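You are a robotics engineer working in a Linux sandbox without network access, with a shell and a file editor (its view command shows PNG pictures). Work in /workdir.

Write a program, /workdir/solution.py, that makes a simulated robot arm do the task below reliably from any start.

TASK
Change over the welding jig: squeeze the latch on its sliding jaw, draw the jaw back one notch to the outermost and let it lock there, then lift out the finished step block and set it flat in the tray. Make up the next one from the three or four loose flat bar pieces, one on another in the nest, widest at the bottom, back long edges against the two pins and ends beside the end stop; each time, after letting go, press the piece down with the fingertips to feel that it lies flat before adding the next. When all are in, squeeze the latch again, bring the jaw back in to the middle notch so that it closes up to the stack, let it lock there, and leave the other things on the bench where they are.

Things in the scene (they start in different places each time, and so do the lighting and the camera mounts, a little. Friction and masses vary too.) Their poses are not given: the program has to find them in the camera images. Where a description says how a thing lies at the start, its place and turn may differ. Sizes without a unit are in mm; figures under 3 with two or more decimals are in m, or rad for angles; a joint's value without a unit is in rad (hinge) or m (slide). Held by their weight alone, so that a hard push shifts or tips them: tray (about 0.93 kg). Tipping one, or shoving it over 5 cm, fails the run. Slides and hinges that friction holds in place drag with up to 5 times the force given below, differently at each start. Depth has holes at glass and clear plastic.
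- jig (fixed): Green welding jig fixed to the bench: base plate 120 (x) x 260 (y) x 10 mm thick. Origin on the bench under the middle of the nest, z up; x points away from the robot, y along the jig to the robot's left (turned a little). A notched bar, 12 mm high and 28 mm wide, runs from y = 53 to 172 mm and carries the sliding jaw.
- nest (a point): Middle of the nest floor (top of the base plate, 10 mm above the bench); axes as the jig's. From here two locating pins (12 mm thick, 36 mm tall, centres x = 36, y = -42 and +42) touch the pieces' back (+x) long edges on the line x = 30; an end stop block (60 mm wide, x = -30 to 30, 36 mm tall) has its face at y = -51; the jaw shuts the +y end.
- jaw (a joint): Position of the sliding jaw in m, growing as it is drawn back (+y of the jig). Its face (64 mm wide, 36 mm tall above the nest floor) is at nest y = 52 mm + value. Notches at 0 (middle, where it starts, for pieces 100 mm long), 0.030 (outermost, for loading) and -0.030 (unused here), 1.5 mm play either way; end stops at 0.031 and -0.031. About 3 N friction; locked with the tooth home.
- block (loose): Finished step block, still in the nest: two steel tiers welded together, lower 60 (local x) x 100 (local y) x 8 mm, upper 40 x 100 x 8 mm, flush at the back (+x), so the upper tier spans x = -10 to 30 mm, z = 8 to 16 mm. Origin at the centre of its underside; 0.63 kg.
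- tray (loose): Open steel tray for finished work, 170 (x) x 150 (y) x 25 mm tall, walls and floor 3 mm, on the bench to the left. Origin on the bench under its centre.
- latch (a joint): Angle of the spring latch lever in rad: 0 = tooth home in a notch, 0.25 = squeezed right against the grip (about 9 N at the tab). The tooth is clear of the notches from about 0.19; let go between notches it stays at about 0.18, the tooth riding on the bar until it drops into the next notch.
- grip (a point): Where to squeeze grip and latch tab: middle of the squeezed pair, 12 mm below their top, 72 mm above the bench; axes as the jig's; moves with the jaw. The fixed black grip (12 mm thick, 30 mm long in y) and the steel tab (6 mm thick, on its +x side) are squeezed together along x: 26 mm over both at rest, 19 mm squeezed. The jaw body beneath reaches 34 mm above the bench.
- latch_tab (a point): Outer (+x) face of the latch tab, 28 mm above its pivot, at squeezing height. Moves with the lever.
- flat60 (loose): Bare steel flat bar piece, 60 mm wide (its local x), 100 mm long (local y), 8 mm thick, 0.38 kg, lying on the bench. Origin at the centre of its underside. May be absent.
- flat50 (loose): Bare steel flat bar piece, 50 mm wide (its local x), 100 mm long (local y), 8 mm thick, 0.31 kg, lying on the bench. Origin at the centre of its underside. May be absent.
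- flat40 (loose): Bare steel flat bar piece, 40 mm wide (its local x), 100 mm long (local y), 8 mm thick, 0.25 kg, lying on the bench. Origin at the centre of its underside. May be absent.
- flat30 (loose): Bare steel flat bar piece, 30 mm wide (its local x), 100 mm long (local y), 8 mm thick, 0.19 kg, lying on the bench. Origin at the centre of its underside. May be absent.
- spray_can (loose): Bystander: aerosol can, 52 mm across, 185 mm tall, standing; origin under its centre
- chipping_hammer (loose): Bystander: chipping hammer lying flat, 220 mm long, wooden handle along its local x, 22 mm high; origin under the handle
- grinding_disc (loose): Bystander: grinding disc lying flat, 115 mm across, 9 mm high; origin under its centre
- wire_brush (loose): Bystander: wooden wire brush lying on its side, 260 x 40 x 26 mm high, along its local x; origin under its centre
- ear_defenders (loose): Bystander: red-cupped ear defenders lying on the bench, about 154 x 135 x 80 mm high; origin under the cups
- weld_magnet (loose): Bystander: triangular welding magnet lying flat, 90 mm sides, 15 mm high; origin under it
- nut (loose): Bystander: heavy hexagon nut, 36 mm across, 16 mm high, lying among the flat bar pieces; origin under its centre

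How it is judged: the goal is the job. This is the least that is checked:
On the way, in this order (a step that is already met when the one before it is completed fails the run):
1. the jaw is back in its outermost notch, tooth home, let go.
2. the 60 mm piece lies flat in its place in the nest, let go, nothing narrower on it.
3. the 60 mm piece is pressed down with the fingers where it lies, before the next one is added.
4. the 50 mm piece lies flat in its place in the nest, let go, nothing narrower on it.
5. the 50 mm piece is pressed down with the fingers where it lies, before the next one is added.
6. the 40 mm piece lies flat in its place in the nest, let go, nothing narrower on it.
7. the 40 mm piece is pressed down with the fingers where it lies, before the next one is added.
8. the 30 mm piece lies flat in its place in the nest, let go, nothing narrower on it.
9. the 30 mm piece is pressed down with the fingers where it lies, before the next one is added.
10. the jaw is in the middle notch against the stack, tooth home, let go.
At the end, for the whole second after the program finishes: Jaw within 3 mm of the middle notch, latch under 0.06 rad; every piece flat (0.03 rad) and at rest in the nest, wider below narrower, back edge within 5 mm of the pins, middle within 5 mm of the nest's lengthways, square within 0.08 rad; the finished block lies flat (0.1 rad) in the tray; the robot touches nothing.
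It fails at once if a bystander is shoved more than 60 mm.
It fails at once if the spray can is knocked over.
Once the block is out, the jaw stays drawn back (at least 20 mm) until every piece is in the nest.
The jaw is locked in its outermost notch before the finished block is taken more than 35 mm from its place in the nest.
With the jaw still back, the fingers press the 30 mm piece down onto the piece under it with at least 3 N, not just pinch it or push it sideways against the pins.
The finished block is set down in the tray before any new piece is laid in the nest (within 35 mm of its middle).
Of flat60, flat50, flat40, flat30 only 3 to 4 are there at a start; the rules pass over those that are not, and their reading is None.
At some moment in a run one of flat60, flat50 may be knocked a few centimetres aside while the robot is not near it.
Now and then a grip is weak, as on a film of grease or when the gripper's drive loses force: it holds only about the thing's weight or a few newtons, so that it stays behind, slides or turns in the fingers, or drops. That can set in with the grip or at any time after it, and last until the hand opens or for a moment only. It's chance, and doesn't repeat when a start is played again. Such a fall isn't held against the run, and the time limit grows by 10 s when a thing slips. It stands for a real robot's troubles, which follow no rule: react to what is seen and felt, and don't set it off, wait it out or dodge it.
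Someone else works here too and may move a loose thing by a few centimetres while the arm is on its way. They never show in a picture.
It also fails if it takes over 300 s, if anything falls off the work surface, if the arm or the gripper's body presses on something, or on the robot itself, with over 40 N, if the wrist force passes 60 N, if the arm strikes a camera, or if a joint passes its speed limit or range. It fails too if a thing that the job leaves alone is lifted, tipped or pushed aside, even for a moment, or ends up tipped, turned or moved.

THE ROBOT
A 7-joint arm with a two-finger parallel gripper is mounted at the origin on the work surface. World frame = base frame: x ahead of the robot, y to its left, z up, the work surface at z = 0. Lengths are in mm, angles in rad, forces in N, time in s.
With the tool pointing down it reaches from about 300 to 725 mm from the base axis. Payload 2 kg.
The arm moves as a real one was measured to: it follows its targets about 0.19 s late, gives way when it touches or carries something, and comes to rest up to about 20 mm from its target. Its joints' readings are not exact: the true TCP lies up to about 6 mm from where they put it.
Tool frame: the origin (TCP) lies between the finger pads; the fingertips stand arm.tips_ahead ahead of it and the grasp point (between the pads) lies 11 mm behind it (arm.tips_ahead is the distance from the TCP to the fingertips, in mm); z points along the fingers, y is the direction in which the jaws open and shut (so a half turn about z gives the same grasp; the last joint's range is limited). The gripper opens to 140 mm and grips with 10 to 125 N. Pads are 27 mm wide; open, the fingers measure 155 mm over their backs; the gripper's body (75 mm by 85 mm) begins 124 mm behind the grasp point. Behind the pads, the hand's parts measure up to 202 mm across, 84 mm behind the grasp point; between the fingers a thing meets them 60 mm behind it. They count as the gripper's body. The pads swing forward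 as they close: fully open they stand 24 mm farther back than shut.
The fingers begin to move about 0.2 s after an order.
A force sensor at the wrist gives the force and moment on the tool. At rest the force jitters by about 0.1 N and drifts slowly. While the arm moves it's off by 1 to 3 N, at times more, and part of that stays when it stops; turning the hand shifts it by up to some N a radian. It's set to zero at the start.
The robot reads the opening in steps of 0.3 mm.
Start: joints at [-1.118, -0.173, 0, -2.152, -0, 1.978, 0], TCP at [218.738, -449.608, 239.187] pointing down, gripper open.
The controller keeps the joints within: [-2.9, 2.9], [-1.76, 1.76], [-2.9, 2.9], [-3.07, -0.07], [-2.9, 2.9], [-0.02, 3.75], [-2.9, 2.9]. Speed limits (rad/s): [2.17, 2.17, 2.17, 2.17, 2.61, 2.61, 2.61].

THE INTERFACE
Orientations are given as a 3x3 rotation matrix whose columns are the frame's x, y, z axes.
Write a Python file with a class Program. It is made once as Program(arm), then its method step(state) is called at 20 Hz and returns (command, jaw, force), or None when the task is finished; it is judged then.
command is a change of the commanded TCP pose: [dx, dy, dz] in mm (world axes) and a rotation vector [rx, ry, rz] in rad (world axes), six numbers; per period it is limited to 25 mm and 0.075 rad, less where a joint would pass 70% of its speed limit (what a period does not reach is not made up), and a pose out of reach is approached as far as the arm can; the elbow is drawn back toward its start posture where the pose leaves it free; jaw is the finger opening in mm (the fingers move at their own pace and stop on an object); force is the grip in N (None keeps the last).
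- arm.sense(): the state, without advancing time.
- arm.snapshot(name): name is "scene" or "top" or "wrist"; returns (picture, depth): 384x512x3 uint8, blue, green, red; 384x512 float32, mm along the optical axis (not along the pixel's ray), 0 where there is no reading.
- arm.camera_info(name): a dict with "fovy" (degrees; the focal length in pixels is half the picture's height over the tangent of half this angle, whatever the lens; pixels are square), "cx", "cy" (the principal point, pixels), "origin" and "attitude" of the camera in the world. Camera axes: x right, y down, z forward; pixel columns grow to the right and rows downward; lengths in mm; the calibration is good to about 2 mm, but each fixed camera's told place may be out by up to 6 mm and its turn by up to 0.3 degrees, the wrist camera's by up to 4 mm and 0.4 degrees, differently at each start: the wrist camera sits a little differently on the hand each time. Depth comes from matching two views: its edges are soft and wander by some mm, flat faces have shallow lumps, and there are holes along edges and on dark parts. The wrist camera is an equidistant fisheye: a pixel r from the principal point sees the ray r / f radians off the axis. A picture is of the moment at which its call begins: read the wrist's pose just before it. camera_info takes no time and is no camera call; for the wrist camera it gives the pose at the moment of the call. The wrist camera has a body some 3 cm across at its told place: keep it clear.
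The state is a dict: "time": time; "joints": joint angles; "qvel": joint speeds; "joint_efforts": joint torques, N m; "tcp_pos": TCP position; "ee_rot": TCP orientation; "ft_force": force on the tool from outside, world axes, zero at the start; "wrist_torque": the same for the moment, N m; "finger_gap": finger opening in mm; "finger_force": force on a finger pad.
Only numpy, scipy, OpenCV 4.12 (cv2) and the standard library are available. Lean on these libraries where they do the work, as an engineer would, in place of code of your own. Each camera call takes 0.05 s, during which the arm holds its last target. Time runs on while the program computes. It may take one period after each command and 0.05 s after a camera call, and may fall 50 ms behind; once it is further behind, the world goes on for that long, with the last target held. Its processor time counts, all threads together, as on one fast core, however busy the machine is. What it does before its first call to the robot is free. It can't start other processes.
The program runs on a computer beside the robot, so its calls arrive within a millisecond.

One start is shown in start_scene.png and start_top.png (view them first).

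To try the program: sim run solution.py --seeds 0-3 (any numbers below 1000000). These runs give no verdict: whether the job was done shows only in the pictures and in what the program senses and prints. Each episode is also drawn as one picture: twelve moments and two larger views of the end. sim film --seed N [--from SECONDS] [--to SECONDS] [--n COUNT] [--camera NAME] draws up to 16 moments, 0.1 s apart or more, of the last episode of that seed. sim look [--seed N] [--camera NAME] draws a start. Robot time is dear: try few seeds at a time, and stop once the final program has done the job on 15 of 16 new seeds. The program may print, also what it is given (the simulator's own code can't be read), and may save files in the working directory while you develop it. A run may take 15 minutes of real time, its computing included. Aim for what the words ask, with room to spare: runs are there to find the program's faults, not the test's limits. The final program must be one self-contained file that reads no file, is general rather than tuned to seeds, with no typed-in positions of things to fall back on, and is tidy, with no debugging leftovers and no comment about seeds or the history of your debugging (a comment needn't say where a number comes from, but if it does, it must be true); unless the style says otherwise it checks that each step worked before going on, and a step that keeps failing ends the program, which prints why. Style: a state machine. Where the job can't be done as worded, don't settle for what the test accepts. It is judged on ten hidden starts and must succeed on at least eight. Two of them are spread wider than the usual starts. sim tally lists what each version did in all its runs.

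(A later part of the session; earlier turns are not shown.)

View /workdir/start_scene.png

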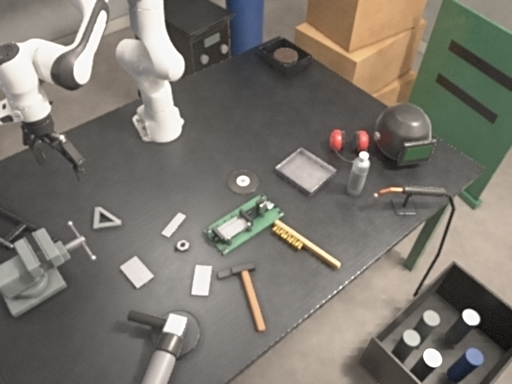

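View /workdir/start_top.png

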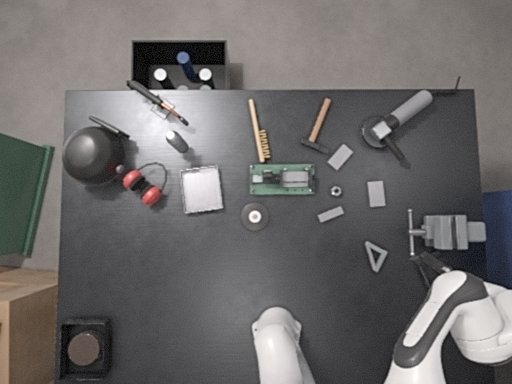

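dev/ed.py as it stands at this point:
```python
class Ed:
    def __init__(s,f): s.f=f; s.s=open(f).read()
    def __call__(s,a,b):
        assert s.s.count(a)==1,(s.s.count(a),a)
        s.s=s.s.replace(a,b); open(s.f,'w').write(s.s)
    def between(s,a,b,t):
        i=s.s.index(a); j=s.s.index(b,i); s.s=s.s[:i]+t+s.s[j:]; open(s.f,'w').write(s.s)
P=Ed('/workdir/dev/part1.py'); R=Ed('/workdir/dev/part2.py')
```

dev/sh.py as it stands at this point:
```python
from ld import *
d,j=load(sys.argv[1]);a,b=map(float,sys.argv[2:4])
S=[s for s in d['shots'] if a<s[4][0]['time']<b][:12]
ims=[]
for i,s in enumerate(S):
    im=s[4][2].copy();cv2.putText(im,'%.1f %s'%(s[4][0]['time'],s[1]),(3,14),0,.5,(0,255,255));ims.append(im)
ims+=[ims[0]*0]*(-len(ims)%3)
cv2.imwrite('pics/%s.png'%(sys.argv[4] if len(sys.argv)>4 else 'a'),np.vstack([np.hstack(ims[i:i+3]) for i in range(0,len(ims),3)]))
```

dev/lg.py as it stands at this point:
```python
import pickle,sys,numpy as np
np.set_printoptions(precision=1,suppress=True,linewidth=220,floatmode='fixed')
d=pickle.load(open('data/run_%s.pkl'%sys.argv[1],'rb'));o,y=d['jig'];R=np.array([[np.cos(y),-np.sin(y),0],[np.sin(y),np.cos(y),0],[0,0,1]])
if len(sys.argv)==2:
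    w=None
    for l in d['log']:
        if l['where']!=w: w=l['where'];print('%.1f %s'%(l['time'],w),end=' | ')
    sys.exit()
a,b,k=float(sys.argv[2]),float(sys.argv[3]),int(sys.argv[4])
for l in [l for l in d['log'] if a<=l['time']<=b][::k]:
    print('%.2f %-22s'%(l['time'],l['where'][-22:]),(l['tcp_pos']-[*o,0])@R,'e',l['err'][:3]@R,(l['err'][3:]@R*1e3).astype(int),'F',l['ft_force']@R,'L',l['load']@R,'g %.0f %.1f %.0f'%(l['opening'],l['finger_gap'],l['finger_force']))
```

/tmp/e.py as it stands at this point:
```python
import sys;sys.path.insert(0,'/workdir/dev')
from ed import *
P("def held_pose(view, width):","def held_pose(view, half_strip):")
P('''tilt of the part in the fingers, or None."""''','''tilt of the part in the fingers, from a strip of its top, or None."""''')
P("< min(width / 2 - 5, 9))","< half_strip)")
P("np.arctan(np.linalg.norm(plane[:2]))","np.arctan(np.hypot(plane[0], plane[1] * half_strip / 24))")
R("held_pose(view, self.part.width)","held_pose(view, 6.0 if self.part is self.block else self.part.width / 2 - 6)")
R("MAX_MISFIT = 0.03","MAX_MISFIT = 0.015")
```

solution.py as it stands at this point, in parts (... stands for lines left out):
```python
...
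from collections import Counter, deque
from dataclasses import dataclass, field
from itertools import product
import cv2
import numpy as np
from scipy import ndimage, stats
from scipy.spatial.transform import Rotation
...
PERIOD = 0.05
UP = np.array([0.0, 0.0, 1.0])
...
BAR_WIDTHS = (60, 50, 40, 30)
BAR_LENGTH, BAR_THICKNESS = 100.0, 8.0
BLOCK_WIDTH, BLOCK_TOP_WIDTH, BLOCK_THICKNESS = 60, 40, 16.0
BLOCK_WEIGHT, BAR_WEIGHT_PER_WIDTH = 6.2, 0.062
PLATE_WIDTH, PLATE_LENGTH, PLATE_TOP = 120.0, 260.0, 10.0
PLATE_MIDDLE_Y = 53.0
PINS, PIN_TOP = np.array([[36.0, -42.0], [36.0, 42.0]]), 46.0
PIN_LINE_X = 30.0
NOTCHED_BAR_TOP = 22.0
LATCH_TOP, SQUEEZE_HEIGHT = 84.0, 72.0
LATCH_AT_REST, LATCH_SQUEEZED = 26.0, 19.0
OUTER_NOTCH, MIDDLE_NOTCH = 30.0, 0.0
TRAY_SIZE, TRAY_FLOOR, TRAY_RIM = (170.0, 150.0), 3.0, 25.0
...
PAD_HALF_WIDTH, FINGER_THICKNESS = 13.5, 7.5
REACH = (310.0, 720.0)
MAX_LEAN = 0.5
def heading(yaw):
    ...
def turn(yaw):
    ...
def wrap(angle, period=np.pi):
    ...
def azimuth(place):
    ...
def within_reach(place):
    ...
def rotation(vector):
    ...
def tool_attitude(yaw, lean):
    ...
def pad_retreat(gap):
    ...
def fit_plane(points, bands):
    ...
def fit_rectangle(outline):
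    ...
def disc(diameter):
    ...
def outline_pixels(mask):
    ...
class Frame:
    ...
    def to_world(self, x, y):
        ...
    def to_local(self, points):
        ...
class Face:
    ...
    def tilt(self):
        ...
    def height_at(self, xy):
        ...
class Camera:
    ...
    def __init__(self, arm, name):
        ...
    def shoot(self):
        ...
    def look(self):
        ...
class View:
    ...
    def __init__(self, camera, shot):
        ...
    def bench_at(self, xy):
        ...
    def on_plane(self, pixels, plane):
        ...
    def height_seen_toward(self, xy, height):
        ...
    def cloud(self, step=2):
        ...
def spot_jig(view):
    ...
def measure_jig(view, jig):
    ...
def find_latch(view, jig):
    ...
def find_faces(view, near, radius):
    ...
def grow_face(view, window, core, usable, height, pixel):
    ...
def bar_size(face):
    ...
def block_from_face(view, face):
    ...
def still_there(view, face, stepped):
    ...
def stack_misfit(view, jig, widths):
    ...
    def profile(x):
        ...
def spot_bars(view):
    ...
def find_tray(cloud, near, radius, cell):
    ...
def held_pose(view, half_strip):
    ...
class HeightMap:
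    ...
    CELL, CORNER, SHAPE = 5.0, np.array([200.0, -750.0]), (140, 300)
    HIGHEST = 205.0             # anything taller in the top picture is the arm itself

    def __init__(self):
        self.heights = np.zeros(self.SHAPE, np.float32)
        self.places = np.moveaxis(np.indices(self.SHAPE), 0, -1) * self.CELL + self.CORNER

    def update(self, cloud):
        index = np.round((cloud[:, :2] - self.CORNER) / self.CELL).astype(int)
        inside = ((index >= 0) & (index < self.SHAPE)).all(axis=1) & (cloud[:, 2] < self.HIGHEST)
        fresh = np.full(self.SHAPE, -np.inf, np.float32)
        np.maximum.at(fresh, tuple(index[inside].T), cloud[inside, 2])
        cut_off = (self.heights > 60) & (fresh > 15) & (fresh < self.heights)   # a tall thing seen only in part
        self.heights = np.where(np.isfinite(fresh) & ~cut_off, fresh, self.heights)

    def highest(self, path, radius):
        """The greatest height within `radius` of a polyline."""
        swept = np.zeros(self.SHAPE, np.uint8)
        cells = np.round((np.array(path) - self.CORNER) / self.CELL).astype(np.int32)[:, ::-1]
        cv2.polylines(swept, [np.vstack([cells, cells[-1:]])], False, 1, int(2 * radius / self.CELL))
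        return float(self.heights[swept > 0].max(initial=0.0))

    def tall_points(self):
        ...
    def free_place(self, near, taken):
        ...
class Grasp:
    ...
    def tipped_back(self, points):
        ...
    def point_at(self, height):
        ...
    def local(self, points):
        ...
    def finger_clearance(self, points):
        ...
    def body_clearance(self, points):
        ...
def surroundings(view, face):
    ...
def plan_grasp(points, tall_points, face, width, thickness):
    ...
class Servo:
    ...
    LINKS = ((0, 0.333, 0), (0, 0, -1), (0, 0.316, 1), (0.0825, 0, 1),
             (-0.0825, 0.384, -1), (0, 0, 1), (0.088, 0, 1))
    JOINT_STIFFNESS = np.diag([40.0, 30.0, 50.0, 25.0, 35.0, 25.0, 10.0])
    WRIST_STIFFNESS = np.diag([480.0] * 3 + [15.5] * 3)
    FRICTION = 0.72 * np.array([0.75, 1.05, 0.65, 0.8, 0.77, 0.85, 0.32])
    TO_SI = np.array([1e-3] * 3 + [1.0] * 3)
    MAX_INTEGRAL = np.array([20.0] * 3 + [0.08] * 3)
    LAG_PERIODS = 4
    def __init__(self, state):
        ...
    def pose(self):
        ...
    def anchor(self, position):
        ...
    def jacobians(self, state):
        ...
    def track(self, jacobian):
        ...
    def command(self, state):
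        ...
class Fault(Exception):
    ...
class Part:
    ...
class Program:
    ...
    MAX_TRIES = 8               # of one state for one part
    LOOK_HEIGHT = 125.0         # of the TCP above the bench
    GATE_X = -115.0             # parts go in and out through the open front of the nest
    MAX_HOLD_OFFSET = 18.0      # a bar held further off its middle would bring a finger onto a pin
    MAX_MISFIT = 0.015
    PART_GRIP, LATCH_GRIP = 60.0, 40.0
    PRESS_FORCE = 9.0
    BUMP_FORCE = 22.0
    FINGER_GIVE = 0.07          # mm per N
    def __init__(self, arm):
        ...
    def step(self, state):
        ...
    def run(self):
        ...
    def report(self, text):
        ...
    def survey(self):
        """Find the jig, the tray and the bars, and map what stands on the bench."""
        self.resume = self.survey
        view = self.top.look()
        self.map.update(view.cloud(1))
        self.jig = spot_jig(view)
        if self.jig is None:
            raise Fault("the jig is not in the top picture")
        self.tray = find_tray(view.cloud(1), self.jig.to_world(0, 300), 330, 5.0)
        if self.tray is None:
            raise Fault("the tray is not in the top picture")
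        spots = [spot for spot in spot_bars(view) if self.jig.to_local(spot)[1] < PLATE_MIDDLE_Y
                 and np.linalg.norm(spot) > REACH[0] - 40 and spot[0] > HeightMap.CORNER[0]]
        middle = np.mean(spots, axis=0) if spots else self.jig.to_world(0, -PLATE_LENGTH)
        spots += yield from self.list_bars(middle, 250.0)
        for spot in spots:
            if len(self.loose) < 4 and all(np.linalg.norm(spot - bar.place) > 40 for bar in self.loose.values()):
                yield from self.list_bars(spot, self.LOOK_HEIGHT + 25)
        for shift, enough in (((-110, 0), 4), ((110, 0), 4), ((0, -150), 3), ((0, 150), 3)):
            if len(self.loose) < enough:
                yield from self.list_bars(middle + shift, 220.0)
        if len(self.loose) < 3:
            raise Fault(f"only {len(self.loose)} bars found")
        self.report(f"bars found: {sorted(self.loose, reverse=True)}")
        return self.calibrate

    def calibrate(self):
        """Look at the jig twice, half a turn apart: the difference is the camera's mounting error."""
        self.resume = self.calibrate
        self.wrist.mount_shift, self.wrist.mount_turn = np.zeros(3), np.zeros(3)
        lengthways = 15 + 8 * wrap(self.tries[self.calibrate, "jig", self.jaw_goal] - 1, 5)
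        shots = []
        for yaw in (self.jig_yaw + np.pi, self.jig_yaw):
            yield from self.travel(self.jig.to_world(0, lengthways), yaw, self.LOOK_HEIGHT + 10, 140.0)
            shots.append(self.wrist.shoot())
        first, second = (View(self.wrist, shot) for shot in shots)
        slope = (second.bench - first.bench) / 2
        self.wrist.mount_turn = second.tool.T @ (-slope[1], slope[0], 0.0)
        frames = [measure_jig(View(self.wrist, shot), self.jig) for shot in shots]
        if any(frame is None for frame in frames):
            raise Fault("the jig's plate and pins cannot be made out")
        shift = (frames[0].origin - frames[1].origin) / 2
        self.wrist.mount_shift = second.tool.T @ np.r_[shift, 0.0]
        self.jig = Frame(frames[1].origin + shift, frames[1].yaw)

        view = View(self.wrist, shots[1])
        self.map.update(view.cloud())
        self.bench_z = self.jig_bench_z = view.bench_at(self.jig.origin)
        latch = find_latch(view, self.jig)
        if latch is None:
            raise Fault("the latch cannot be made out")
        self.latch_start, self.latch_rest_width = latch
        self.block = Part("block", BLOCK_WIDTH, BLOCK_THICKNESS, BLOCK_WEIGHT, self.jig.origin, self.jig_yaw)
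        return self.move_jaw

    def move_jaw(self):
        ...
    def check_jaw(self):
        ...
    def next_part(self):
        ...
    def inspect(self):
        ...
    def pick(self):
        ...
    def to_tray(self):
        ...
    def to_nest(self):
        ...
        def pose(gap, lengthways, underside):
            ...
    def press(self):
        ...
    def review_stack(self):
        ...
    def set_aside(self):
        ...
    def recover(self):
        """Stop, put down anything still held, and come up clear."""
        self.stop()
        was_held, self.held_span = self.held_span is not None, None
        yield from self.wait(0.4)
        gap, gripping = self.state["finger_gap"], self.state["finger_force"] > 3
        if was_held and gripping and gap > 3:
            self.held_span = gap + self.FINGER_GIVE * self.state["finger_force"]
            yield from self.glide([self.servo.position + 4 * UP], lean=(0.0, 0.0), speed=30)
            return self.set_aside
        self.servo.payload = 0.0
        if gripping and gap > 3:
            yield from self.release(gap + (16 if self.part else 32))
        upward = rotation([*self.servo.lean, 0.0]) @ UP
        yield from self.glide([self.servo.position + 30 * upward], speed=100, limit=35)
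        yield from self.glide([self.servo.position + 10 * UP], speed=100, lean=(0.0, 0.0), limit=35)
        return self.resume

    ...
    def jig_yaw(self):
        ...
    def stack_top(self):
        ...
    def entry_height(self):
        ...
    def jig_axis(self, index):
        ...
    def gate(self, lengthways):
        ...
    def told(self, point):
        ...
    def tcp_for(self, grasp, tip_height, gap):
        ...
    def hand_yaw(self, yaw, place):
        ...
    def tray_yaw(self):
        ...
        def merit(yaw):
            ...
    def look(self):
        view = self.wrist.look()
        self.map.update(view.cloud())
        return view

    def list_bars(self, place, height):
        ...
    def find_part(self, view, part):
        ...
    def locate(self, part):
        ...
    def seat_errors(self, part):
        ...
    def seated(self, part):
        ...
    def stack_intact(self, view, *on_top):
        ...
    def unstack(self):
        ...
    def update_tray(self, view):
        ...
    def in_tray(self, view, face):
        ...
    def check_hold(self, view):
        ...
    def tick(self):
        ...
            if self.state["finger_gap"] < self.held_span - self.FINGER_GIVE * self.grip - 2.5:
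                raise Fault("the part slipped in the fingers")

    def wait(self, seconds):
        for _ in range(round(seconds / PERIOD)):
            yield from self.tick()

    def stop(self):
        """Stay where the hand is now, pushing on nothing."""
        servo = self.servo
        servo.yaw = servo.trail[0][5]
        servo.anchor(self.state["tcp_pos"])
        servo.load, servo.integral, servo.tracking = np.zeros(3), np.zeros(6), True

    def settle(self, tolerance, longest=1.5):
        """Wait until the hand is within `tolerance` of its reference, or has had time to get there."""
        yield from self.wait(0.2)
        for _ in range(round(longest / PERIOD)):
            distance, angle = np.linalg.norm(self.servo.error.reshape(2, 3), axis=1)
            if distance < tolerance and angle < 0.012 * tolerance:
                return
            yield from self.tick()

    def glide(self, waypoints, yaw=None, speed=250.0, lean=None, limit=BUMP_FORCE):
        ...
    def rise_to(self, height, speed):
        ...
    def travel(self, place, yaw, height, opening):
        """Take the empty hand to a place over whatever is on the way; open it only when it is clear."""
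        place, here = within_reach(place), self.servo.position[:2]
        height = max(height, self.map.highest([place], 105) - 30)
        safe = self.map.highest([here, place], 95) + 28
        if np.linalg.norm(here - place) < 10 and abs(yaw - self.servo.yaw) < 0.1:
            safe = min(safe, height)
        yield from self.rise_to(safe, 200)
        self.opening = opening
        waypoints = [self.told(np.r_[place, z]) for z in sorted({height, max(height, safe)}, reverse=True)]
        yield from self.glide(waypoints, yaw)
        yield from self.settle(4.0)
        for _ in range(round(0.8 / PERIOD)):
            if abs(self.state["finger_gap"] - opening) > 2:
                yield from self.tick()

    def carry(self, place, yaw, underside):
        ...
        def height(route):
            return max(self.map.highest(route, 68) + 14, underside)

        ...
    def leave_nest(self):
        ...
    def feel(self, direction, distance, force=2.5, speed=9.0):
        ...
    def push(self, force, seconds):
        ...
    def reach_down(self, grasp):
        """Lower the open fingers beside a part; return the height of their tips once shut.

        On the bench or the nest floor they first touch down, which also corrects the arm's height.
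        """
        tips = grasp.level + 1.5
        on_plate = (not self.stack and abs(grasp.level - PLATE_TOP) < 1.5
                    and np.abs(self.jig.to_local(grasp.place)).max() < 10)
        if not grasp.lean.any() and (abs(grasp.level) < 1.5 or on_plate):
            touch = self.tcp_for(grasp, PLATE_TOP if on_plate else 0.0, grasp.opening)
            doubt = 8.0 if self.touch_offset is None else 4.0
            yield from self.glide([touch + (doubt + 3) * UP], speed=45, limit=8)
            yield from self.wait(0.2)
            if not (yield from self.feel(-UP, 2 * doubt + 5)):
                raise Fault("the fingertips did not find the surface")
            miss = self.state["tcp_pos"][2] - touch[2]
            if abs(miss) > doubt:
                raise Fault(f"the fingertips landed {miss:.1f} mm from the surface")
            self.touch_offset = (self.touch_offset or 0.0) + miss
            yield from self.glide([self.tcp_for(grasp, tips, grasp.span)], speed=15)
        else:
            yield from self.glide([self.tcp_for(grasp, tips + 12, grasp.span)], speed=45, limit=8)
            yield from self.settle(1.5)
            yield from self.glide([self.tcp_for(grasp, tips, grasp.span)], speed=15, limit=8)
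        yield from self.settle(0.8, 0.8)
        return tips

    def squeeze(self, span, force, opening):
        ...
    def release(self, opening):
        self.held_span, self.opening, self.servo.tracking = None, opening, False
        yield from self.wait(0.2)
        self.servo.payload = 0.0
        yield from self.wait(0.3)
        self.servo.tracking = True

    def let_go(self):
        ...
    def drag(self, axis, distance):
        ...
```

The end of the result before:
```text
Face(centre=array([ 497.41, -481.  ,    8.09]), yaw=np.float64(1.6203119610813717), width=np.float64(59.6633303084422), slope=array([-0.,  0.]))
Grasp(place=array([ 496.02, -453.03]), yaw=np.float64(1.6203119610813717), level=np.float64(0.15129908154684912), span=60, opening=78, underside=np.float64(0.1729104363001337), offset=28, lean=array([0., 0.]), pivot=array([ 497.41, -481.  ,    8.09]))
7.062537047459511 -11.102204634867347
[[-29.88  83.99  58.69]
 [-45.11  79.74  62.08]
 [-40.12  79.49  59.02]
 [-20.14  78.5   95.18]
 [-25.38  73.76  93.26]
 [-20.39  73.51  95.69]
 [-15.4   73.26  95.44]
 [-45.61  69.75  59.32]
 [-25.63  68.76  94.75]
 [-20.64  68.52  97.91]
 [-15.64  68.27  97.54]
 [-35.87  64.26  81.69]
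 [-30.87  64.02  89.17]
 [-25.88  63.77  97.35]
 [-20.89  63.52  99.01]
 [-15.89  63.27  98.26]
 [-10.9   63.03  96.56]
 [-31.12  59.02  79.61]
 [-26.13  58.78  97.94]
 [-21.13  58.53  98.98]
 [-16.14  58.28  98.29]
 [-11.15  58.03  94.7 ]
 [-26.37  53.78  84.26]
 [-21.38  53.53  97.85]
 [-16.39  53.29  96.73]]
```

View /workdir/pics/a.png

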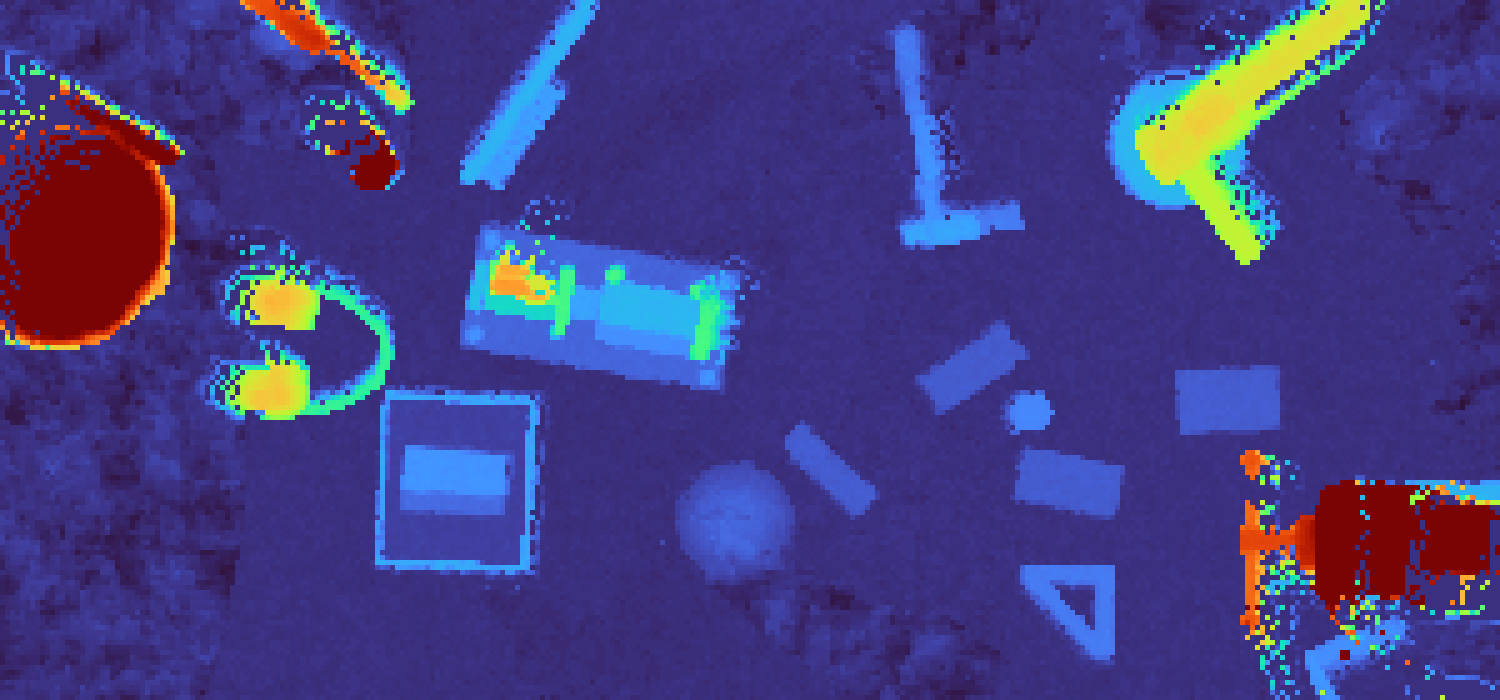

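```bash
cd /workdir; cat > /tmp/e.py <<'E'
import sys;sys.path.insert(0,'/workdir/dev')
from ed import *
P.between("    def update(self, cloud):","    def highest(",'''    def update(self, view):
        """Take over what a view shows; a tall thing is forgotten only if the camera sees through its place."""
        cloud = view.cloud(2 if view.camera.on_wrist else 1)
        index = np.round((cloud[:, :2] - self.CORNER) / self.CELL).astype(int)
        inside = ((index >= 0) & (index < self.SHAPE)).all(axis=1) & (cloud[:, 2] < self.HIGHEST)
        fresh = np.full(self.SHAPE, -np.inf, np.float32)
        np.maximum.at(fresh, tuple(index[inside].T), cloud[inside, 2])
        keep = ~np.isfinite(fresh)
        if view.camera.on_wrist:
            tall = (self.heights > 50) & (fresh < self.heights) & ~keep
            keep[tall] = ~(view.height_seen_toward(self.places[tall], self.heights[tall] - 6) < self.heights[tall] - 25)
        self.heights = np.where(keep, self.heights, fresh)

''')
R("self.map.update(view.cloud(1))","self.map.update(view)")
R.s=R.s.replace("self.map.update(view.cloud())","self.map.update(view)")
R("height = max(height, self.map.highest([place], 105) - 30)","height = max(height, self.map.highest([place], 80) + 5, self.map.highest([place], 105) - 30)")
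R("return max(self.map.highest(route, 68) + 14, underside)","return max(underside, self.map.highest(route, 68) + 14, self.map.highest(route, 92) - 40)")
R.between("    def stop(self):","    def settle(",'''    def stop(self):
        """Stay where the hand is now, pushing on nothing; a rising hand is not pulled back down."""
        servo, here = self.servo, self.state["tcp_pos"]
        servo.yaw = servo.trail[0][5]
        servo.anchor(np.r_[here[:2], max(here[2], servo.position[2] + 3)])
        servo.load, servo.integral, servo.tracking = np.zeros(3), np.zeros(6), True

''')
R('''        was_held, self.held_span = self.held_span is not None, None
        yield from self.wait(0.4)
''','''        was_held, self.held_span = self.held_span is not None, None
        yield from self.wait(0.3)
''')
R('''        self.servo.payload = 0.0
        if gripping and gap > 3:
''','''        if gripping and gap > 3:
''')
R('''speed=100, lean=(0.0, 0.0), limit=35)
''','''speed=100, lean=(0.0, 0.0), limit=35)
        self.servo.payload = 0.0
''')
R("        tips = grasp.level + 1.5\n","        tips = grasp.level + 1.0\n")
E
python3 /tmp/e.py
cat > dev/drop.py <<'E'

_Q = Program
class Program(_Q):
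    PLAN = __PLAN__
    def step(s, st):
        r=_Q.step(s,st)
        if r is None: return r
        if not hasattr(s,'_plan'): s._plan=list(s.PLAN); s._open=0
        if s._plan and s.held_span is not None and s._open<=0:
            k,cond=s._plan[0]
            idx=-1 if s.part is s.block else len(s.stack)
            x,y=s.jig.to_local(st['tcp_pos']); tx,ty=s.tray.to_local(st['tcp_pos']); w=s._log[-1]['where']
            if idx>k: s._plan.pop(0)
            elif idx==k and eval(cond):
                s._plan.pop(0); s._open=5; s._g=st['finger_gap']+9; print('   DROP %.1f'%st['time'],cond)
        if s._open>0:
            s._open-=1; return r[0],s._g,r[2]
        return r
E
cat > dev/drop.sh <<'E'
cd /workdir; cat dev/part1.py dev/part2.py > solution.py; (cat solution.py dev/hook.py; python3 -c "import sys;print(open('dev/drop.py').read().replace('__PLAN__',sys.argv[1]))" "$2") > dev/dropped_$1.py; sim run dev/dropped_$1.py --seeds $1
E
bash dev/drop.sh 8 "[(-1,'max(abs(tx)-85,abs(ty)-75)<45'),(0,'w==\"to_nest/glide\" and x>-85'),(1,'w==\"to_nest/glide\" and x>-55'),(2,'w==\"to_nest/glide\" and x>-40')]"
bash dev/drop.sh 9 "[(-1,'\"leave_nest\" in w and x<-30'),(0,'w==\"to_nest/glide\" and x>-35'),(1,'w==\"to_nest/glide\" and x>-25'),(2,'w==\"to_nest/glide\" and x>-25')]"
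```

```text
seed 8: ran (192.6 s, 0.15 s of it while the program computed)
  peaks (forces smoothed over 0.04 s; joint_speed as a share of its limit): {'wrist_N': 11.52, 'joint_speed': 0.46}; upsets: ['flat50 knocked at 17.2 s', 'flat60 was moved 16 mm at 70.5 s']
  printed:
    [  5.0 s] bars found: [60, 50, 40]
    [ 21.2 s] jaw at 30.8 mm, latch home
    [ 28.8 s] weak grip (23 N), gripping again
       DROP 34.5 max(abs(tx)-85,abs(ty)-75)<45
    [ 35.1 s] block, to_tray: the part slipped in the fingers
    [ 44.4 s] weak grip (24 N), gripping again
    [ 66.8 s] the block lies flat in the tray
       DROP 82.5 w=="to_nest/glide" and x>-85
    [ 83.1 s] flat60, to_nest: the part slipped in the fingers
    [106.2 s] flat60 pressed with 9.0 N, -0.8 mm from its flat height
    [107.7 s] flat60 is in: -0.6 mm from the pins, -1.8 mm along, 0.003 rad askew
       DROP 121.8 w=="to_nest/glide" and x>-55
    [122.3 s] flat50, to_nest: the part slipped in the fingers
    [142.9 s] flat50 pressed with 9.4 N, -0.4 mm from its flat height
    [144.4 s] flat50 is in: -0.1 mm from the pins, -1.8 mm along, -0.006 rad askew
       DROP 158.3 w=="to_nest/glide" and x>-40
    [158.8 s] flat40, to_nest: the part slipped in the fingers
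    [178.8 s] flat40 pressed with 9.9 N, -0.5 mm from its flat height
    [180.2 s] flat40 is in: 0.1 mm from the pins, -2.6 mm along, -0.003 rad askew
    [191.1 s] jaw at -0.1 mm, latch home
    [191.1 s] done
    /workdir/data/run_522_123.pkl [-0.6 -3.3 -0. ] [-0.0024 -0.0017 -0.    ]
seed 8 drawn, picture: /workdir/pics/film_20_8.png
1 run
seed 9: ran (222.58 s, 0.23 s of it while the program computed)
  peaks (forces smoothed over 0.04 s; joint_speed as a share of its limit): {'wrist_N': 16.23, 'joint_speed': 0.46}; upsets: ['flat50 knocked at 43.2 s', 'flat60 was moved 22 mm at 62.6 s']
  printed:
    [  2.3 s] bars found: [60, 50, 40, 30]
    [ 18.1 s] jaw at 30.3 mm, latch home
       DROP 27.0 "leave_nest" in w and x<-30
    [ 27.6 s] block, pick: the part slipped in the fingers
    [ 59.9 s] the block lies flat in the tray
       DROP 74.0 w=="to_nest/glide" and x>-35
    [ 74.5 s] flat60, to_nest: the part slipped in the fingers
    [ 96.9 s] flat60 pressed with 9.4 N, -0.6 mm from its flat height
    [ 98.4 s] flat60 is in: -0.6 mm from the pins, -1.4 mm along, 0.004 rad askew
       DROP 112.0 w=="to_nest/glide" and x>-25
    [112.5 s] flat50, to_nest: the part slipped in the fingers
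    [132.3 s] flat50 pressed with 8.9 N, -0.7 mm from its flat height
    [133.7 s] flat50 is in: 0.2 mm from the pins, -1.8 mm along, 0.001 rad askew
       DROP 145.6 w=="to_nest/glide" and x>-25
    [146.1 s] flat40, to_nest: the part slipped in the fingers
    [160.0 s] flat40, to_nest: bumped into something (34 N)
    [187.1 s] flat40 pressed with 9.5 N, -0.5 mm from its flat height
    [188.4 s] flat40 is in: 0.3 mm from the pins, -1.8 mm along, 0.003 rad askew
    [208.4 s] flat30 pressed with 9.0 N, -0.5 mm from its flat height
    [209.8 s] flat30 is in: 0.2 mm from the pins, -1.9 mm along, 0.006 rad askew
    [221.1 s] jaw at 0.9 mm, latch home
    [221.1 s] done
    /workdir/data/run_597_26.pkl [-1.   0.3  0. ] [-0.0002  0.0037  0.    ]
seed 9 drawn, picture: /workdir/pics/film_21_9.png
1 run
```

```bash
cd /workdir; python3 dev/sh.py 522_123 35 146; python3 dev/sh.py 597_26 146 175 b; python3 dev/lg.py 597_26 157.5 160.6 2; python3 dev/lg.py 597_26 | tr '|' '\n' | awk '$1>27 && $1<60' | tr '\n' '|'; python3 dev/lg.py 597_26 215 220 4
```

View /workdir/pics/a.png

View /workdir/pics/b.png

```text
157.50 to_nest/glide          [-28.4  13.0  45.2] e [10.6  0.2  1.2] [2 1 1] F [-0.8 -0.9 -2.6] L [0.0 0.0 0.0] g 0 36.2 59
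157.60 to_nest/glide          [-19.3  12.6  45.4] e [9.0 0.3 1.1] [2 1 1] F [ 0.3 -0.7 -2.6] L [0.0 0.0 0.0] g 0 36.2 59
157.70 to_nest/glide          [-13.2  12.5  44.7] e [6.2 0.4 1.7] [3 0 1] F [ 0.0 -0.4 -2.7] L [0.0 0.0 0.0] g 0 36.2 59
157.80 to_nest/glide          [-10.1  12.0  43.7] e [ 3.7 -0.5  2.1] [3 0 0] F [-0.8 -0.1 -2.7] L [0.0 0.0 0.0] g 0 36.2 59
157.90 to_nest/glide          [-8.0 10.3 42.8] e [ 2.9 -1.6  1.5] [3 0 0] F [-0.5  0.1 -2.8] L [0.0 0.0 0.0] g 0 36.2 59
158.00 to_nest/glide          [-6.7  7.2 42.1] e [ 2.8 -1.4  0.8] [3 0 0] F [-0.1 -0.4 -3.0] L [0.0 0.0 0.0] g 0 36.2 59
158.10 to_nest/glide          [-5.4  3.7 41.5] e [3.5 0.1 0.3] [ 3 -1  0] F [-0.7 -0.3 -2.8] L [0.0 0.0 0.0] g 0 36.2 59
158.20 to_nest/glide          [-3.5  1.3 41.0] e [ 4.7  1.6 -0.0] [ 2 -1  1] F [-1.2 -0.3 -3.1] L [0.0 0.0 0.0] g 0 36.2 59
158.30 to_nest/settle/wait    [-0.9  0.7 40.6] e [ 5.2  1.6 -0.3] [2 0 1] F [-0.6 -0.9 -2.8] L [0.0 0.0 0.0] g 0 36.2 59
158.40 to_nest/settle/wait    [ 1.7  0.8 40.0] e [ 4.3  1.1 -0.1] [2 0 0] F [-0.8 -0.7 -3.0] L [0.0 0.0 0.0] g 0 36.2 59
158.50 to_nest/settle         [ 3.4  0.9 39.5] e [2.6 0.9 0.4] [1 0 0] F [-0.3 -0.6 -2.9] L [0.0 0.0 0.0] g 0 36.2 59
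158.60 to_nest/settle         [ 4.4  1.1 39.2] e [1.6 0.8 0.8] [1 0 0] F [-0.5 -0.4 -3.2] L [0.0 0.0 0.0] g 0 36.2 59
158.70 to_nest/feel           [ 4.7  1.1 39.2] e [1.3 0.7 0.7] [1 0 0] F [-0.7 -0.3 -2.9] L [0.0 0.0 0.0] g 0 36.2 59
158.80 to_nest/feel           [ 4.8  1.2 39.3] e [1.2 0.7 0.6] [1 0 0] F [-0.6 -0.4 -2.9] L [0.0 0.0 0.0] g 0 36.2 59
158.90 to_nest/feel           [ 5.0  1.2 39.5] e [ 1.0 -0.2  0.4] [1 0 0] F [-0.9 -0.4 -2.0] L [0.0 0.0 0.0] g 0 38.8 18
159.00 to_nest/feel           [ 5.7  1.1 40.2] e [ 0.3 -1.0 -0.3] [1 0 0] F [-1.0 -0.4 -1.6] L [0.0 0.0 0.0] g 0 38.8 14
159.10 to_nest/feel           [ 6.1  0.6 40.7] e [-0.1 -1.4 -0.8] [0 0 0] F [-0.8 -0.1 -1.5] L [0.0 0.0 0.0] g 0 38.8 14
159.20 to_nest/feel           [ 6.4 -0.6 40.8] e [-0.4 -1.1 -0.9] [0 0 0] F [-0.4  0.1 -1.2] L [0.0 0.0 0.0] g 0 38.8 13
159.30 to_nest/feel           [ 6.4 -2.2 40.8] e [-0.4 -0.4 -0.9] [0 0 0] F [-0.7 -0.1 -1.4] L [0.0 0.0 0.0] g 0 38.8 13
159.40 to_nest/feel           [ 6.4 -3.0 40.8] e [-0.4 -0.5 -0.9] [-1  0  0] F [-1.3  0.7  0.0] L [0.0 0.0 0.0] g 0 38.8 15
159.50 to_nest/feel           [ 6.4 -3.1 40.8] e [-0.4 -1.3 -0.9] [-1  0  0] F [-1.4  0.7  0.0] L [0.0 0.0 0.0] g 0 38.5 15
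159.60 to_nest/feel           [ 6.4 -3.2 40.8] e [-0.4 -2.1 -0.9] [-1  0  0] F [-1.2  1.2 -0.2] L [0.0 0.0 0.0] g 0 38.5 15
159.70 to_nest/feel           [ 6.4 -3.6 40.8] e [-0.4 -2.6 -0.9] [-1  0  0] F [-1.4  1.0 -0.3] L [0.0 0.0 0.0] g 0 38.5 15
159.80 to_nest/feel           [ 6.4 -4.8 40.8] e [-0.4 -2.3 -0.9] [-1  0  0] F [-1.5  1.0 -0.4] L [0.0 0.0 0.0] g 0 38.5 15
159.90 to_nest/feel           [ 6.5 -6.3 40.8] e [-0.5 -1.7 -0.9] [-1  0  0] F [-1.4  1.1 -0.2] L [0.0 0.0 0.0] g 0 38.5 15
160.00 recover/wait           [ 7.1 -7.1 41.8] e [0.0 0.0 1.1] [-3  2  0] F [ 0.0  2.1 -1.2] L [0.0 0.0 0.0] g 0 35.1 59
160.10 recover/wait           [ 6.8 -7.0 41.2] e [ 0.3 -0.1  1.7] [-3  1  0] F [-0.8  0.4  0.7] L [0.0 0.0 0.0] g 0 35.1 59
160.20 recover/wait           [ 6.8 -6.9 41.2] e [ 0.3 -0.1  1.7] [-3  1  0] F [-0.8  0.3  0.1] L [0.0 0.0 0.0] g 0 35.1 59
160.30 recover/glide          [ 6.7 -6.9 41.2] e [ 0.3 -0.1  1.7] [-3  1  0] F [-0.5  0.5 -0.1] L [0.0 0.0 0.0] g 0 35.1 59
160.40 recover/glide          [ 6.7 -6.9 41.2] e [ 0.3 -0.1  1.7] [-3  1  0] F [-0.3  0.3 -0.2] L [0.0 0.0 0.0] g 0 35.1 59
160.50 recover/glide          [ 6.4 -6.9 41.3] e [ 0.7 -0.1  2.1] [-2  0  0] F [-0.2  0.5 -1.8] L [0.0 0.0 0.0] g 0 35.1 59
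160.60 aside/leave_nest/glide [ 5.1 -6.9 41.5] e [ 1.9 -0.1  4.1] [ 0 -3  0] F [-0.3  0.4 -2.7] L [0.0 0.0 0.0] g 0 35.1 59
 27.6 recover/wait | 27.9 recover/glide | 28.6 inspect/locate/travel/glide | 29.1 inspect/locate/travel/settle/wait | 29.4 pick/glide | 32.0 pick/settle/wait | 32.2 pick/settle | 32.6 pick/reach_down/glide | 33.6 pick/reach_down/wait | 33.9 pick/reach_down/feel | 34.7 pick/reach_down/glide | 35.2 pick/reach_down/settle/wait | 35.4 pick/reach_down/settle | 35.6 pick/squeeze | 36.1 pick/squeeze/wait | 36.8 set_aside/carry/rise_to/glide | 37.4 set_aside/carry/wait | 37.5 set_aside/carry/glide | 38.7 set_aside/carry/settle/wait | 38.9 set_aside/carry/settle | 39.1 set_aside/feel | 42.4 set_aside/let_go/wait | 42.5 set_aside/let_go/release/wait | 43.0 inspect/locate/travel/rise_to/glide | 43.6 inspect/locate/travel/glide | 44.4 inspect/locate/travel/settle/wait | 44.6 pick/glide | 47.1 pick/settle/wait | 47.4 pick/settle | 47.7 pick/reach_down/glide | 48.8 pick/reach_down/wait | 49.0 pick/reach_down/feel | 49.9 pick/reach_down/glide | 50.2 pick/reach_down/settle/wait | 50.4 pick/reach_down/settle | 51.2 pick/squeeze | 51.7 pick/squeeze/wait | 52.4 to_tray/carry/rise_to/glide | 53.0 to_tray/carry/wait | 53.1 to_tray/carry/glide | 54.9 to_tray/carry/settle/wait | 55.1 to_tray/carry/settle | 55.2 to_tray/glide | 56.2 to_tray/wait | 56.5 to_tray/feel | 57.6 to_tray/let_go/wait | 57.8 to_tray/let_go/release/wait | 58.3 inspect/locate/travel/rise_to/glide | 58.9 inspect/locate/travel/glide | 59.6 inspect/locate/travel/settle/wait | 59.9 next_part |215.00 move_jaw/drag          [ 10.4 140.8  74.6] e [-0.1 -4.3  0.0] [-3  0  0] F [-2.1  2.1 -0.3] L [-0.0 -0.5  0.0] g 0 17.7 40
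215.20 move_jaw/drag          [ 10.4 140.6  74.6] e [-0.1 -5.8  0.0] [-4  0  0] F [-2.0  4.7 -0.4] L [-0.0 -1.8  0.0] g 0 17.7 39
215.40 move_jaw/drag          [ 10.4 140.4  74.6] e [-0.1 -5.8  0.0] [-4  1  0] F [-2.0  7.5 -0.5] L [ 0.0 -3.2  0.0] g 0 17.7 39
215.60 move_jaw/drag          [ 10.5 139.7  74.6] e [-0.1 -5.3  0.0] [-4  1  0] F [-2.3  9.1 -0.2] L [ 0.0 -4.5  0.0] g 0 17.7 39
215.80 move_jaw/drag          [ 10.5 135.0  74.6] e [-0.1 -1.3  0.0] [-1  1  0] F [-2.9  9.2  0.4] L [-0.0 -5.5  0.0] g 0 17.7 39
216.00 move_jaw/drag          [ 10.4 131.8  74.6] e [-0.1 -1.6  0.0] [0 0 0] F [-2.4  8.8 -0.2] L [ 0.0 -5.7  0.0] g 0 17.7 39
216.20 move_jaw/drag          [ 10.4 131.2  74.6] e [-0.1 -4.6  0.0] [0 0 0] F [-2.2  9.2  0.1] L [-0.0 -6.4  0.0] g 0 17.7 39
216.40 move_jaw/drag          [ 10.4 128.1  74.6] e [-0.1 -2.9  0.0] [2 0 0] F [-2.2  9.0  0.0] L [ 0.0 -7.4  0.0] g 0 17.7 39
216.60 move_jaw/drag          [ 10.4 123.6  74.6] e [-0.1 -1.4  0.0] [4 0 0] F [-2.2  9.0  0.2] L [ 0.0 -7.9  0.0] g 0 17.7 39
216.80 move_jaw/drag          [ 10.4 120.1  74.6] e [-0.1 -1.5  0.1] [4 0 0] F [-1.8  9.0  0.0] L [ 0.0 -8.3  0.0] g 0 17.7 39
217.00 move_jaw/drag          [ 10.4 116.3  74.6] e [-0.0 -0.6  0.1] [ 5 -1  0] F [-1.8  9.0 -0.6] L [ 0.0 -8.6  0.0] g 0 17.7 40
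217.20 move_jaw/drag          [ 10.3 113.3  74.6] e [-0.0  0.6  0.1] [5 0 0] F [-2.1  8.7 -0.3] L [ 0.0 -8.6  0.0] g 0 17.7 39
217.40 move_jaw/drag          [ 10.3 112.1  74.6] e [-0.0  0.6  0.0] [5 0 0] F [-1.6  8.8 -0.5] L [ 0.0 -8.4  0.0] g 0 17.7 39
217.60 move_jaw/drag          [ 10.3 111.9  74.6] e [-0.0 -0.0  0.0] [3 0 0] F [-1.8  8.9 -0.4] L [-0.0 -8.3  0.0] g 0 17.7 39
217.80 move_jaw/drag          [ 10.3 111.1  74.6] e [-0.0 -0.1  0.1] [2 0 0] F [-1.9  9.0 -0.3] L [ 0.0 -8.4  0.0] g 0 17.7 39
218.00 move_jaw/drag/wait     [ 10.3 110.2  74.5] e [0.1 0.4 0.1] [1 0 0] F [-1.5  7.7  1.5] L [-0.0 -2.1  0.0] g 0 17.7 39
218.20 move_jaw/drag/wait     [ 10.1 110.6  74.5] e [ 0.2 -0.1  0.1] [0 3 0] F [-0.4  2.2  1.9] L [0.0 0.0 0.0] g 0 17.7 38
218.40 move_jaw/release/wait  [ 10.1 110.7  74.5] e [ 0.2 -0.2  0.1] [0 3 0] F [-0.3  1.0  1.8] L [0.0 0.0 0.0] g 48 17.7 38
218.60 move_jaw/release/wait  [ 10.1 110.7  74.5] e [ 0.2 -0.2  0.1] [0 3 0] F [-0.2  1.0  1.9] L [0.0 0.0 0.0] g 48 17.7 38
218.80 move_jaw/release/wait  [  8.1 110.1  72.5] e [2.2 0.5 2.1] [ 1 -1  0] F [-0.8 -0.8 -0.4] L [0.0 0.0 0.0] g 48 48.0 0
219.00 w/travel/rise_to/glide [  7.3 109.9  72.1] e [3.0 0.7 2.5] [ 2 -3  0] F [-0.5 -0.8  0.0] L [0.0 0.0 0.0] g 48 48.0 0
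219.20 w/travel/rise_to/glide [  6.8 109.8  74.1] e [3.5 0.8 7.7] [ 2 -6  0] F [-0.5 -0.4 -1.7] L [0.0 0.0 0.0] g 48 48.0 0
219.40 w/travel/rise_to/glide [  8.3 110.1  93.1] e [ 2.0  0.5 11.5] [ 2 -5  0] F [-1.8 -0.2 -0.7] L [0.0 0.0 0.0] g 48 48.0 0
219.60 check_jaw/travel/glide [  8.2 109.9 114.6] e [2.1 0.6 1.9] [1 0 0] F [-0.9 -0.9  0.1] L [0.0 0.0 0.0] g 120 48.0 0
219.80 check_jaw/travel/glide [  6.8 103.7 118.2] e [ 2.3 -4.0  0.6] [ 3 -2  1] F [-0.8  0.2 -0.3] L [0.0 0.0 0.0] g 120 82.9 0
220.00 check_jaw/travel/glide [  5.9  74.9 116.5] e [ 0.2 -3.4  8.2] [ 8 -8  1] F [-0.3 -0.3 -1.1] L [0.0 0.0 0.0] g 120 119.9 0
```

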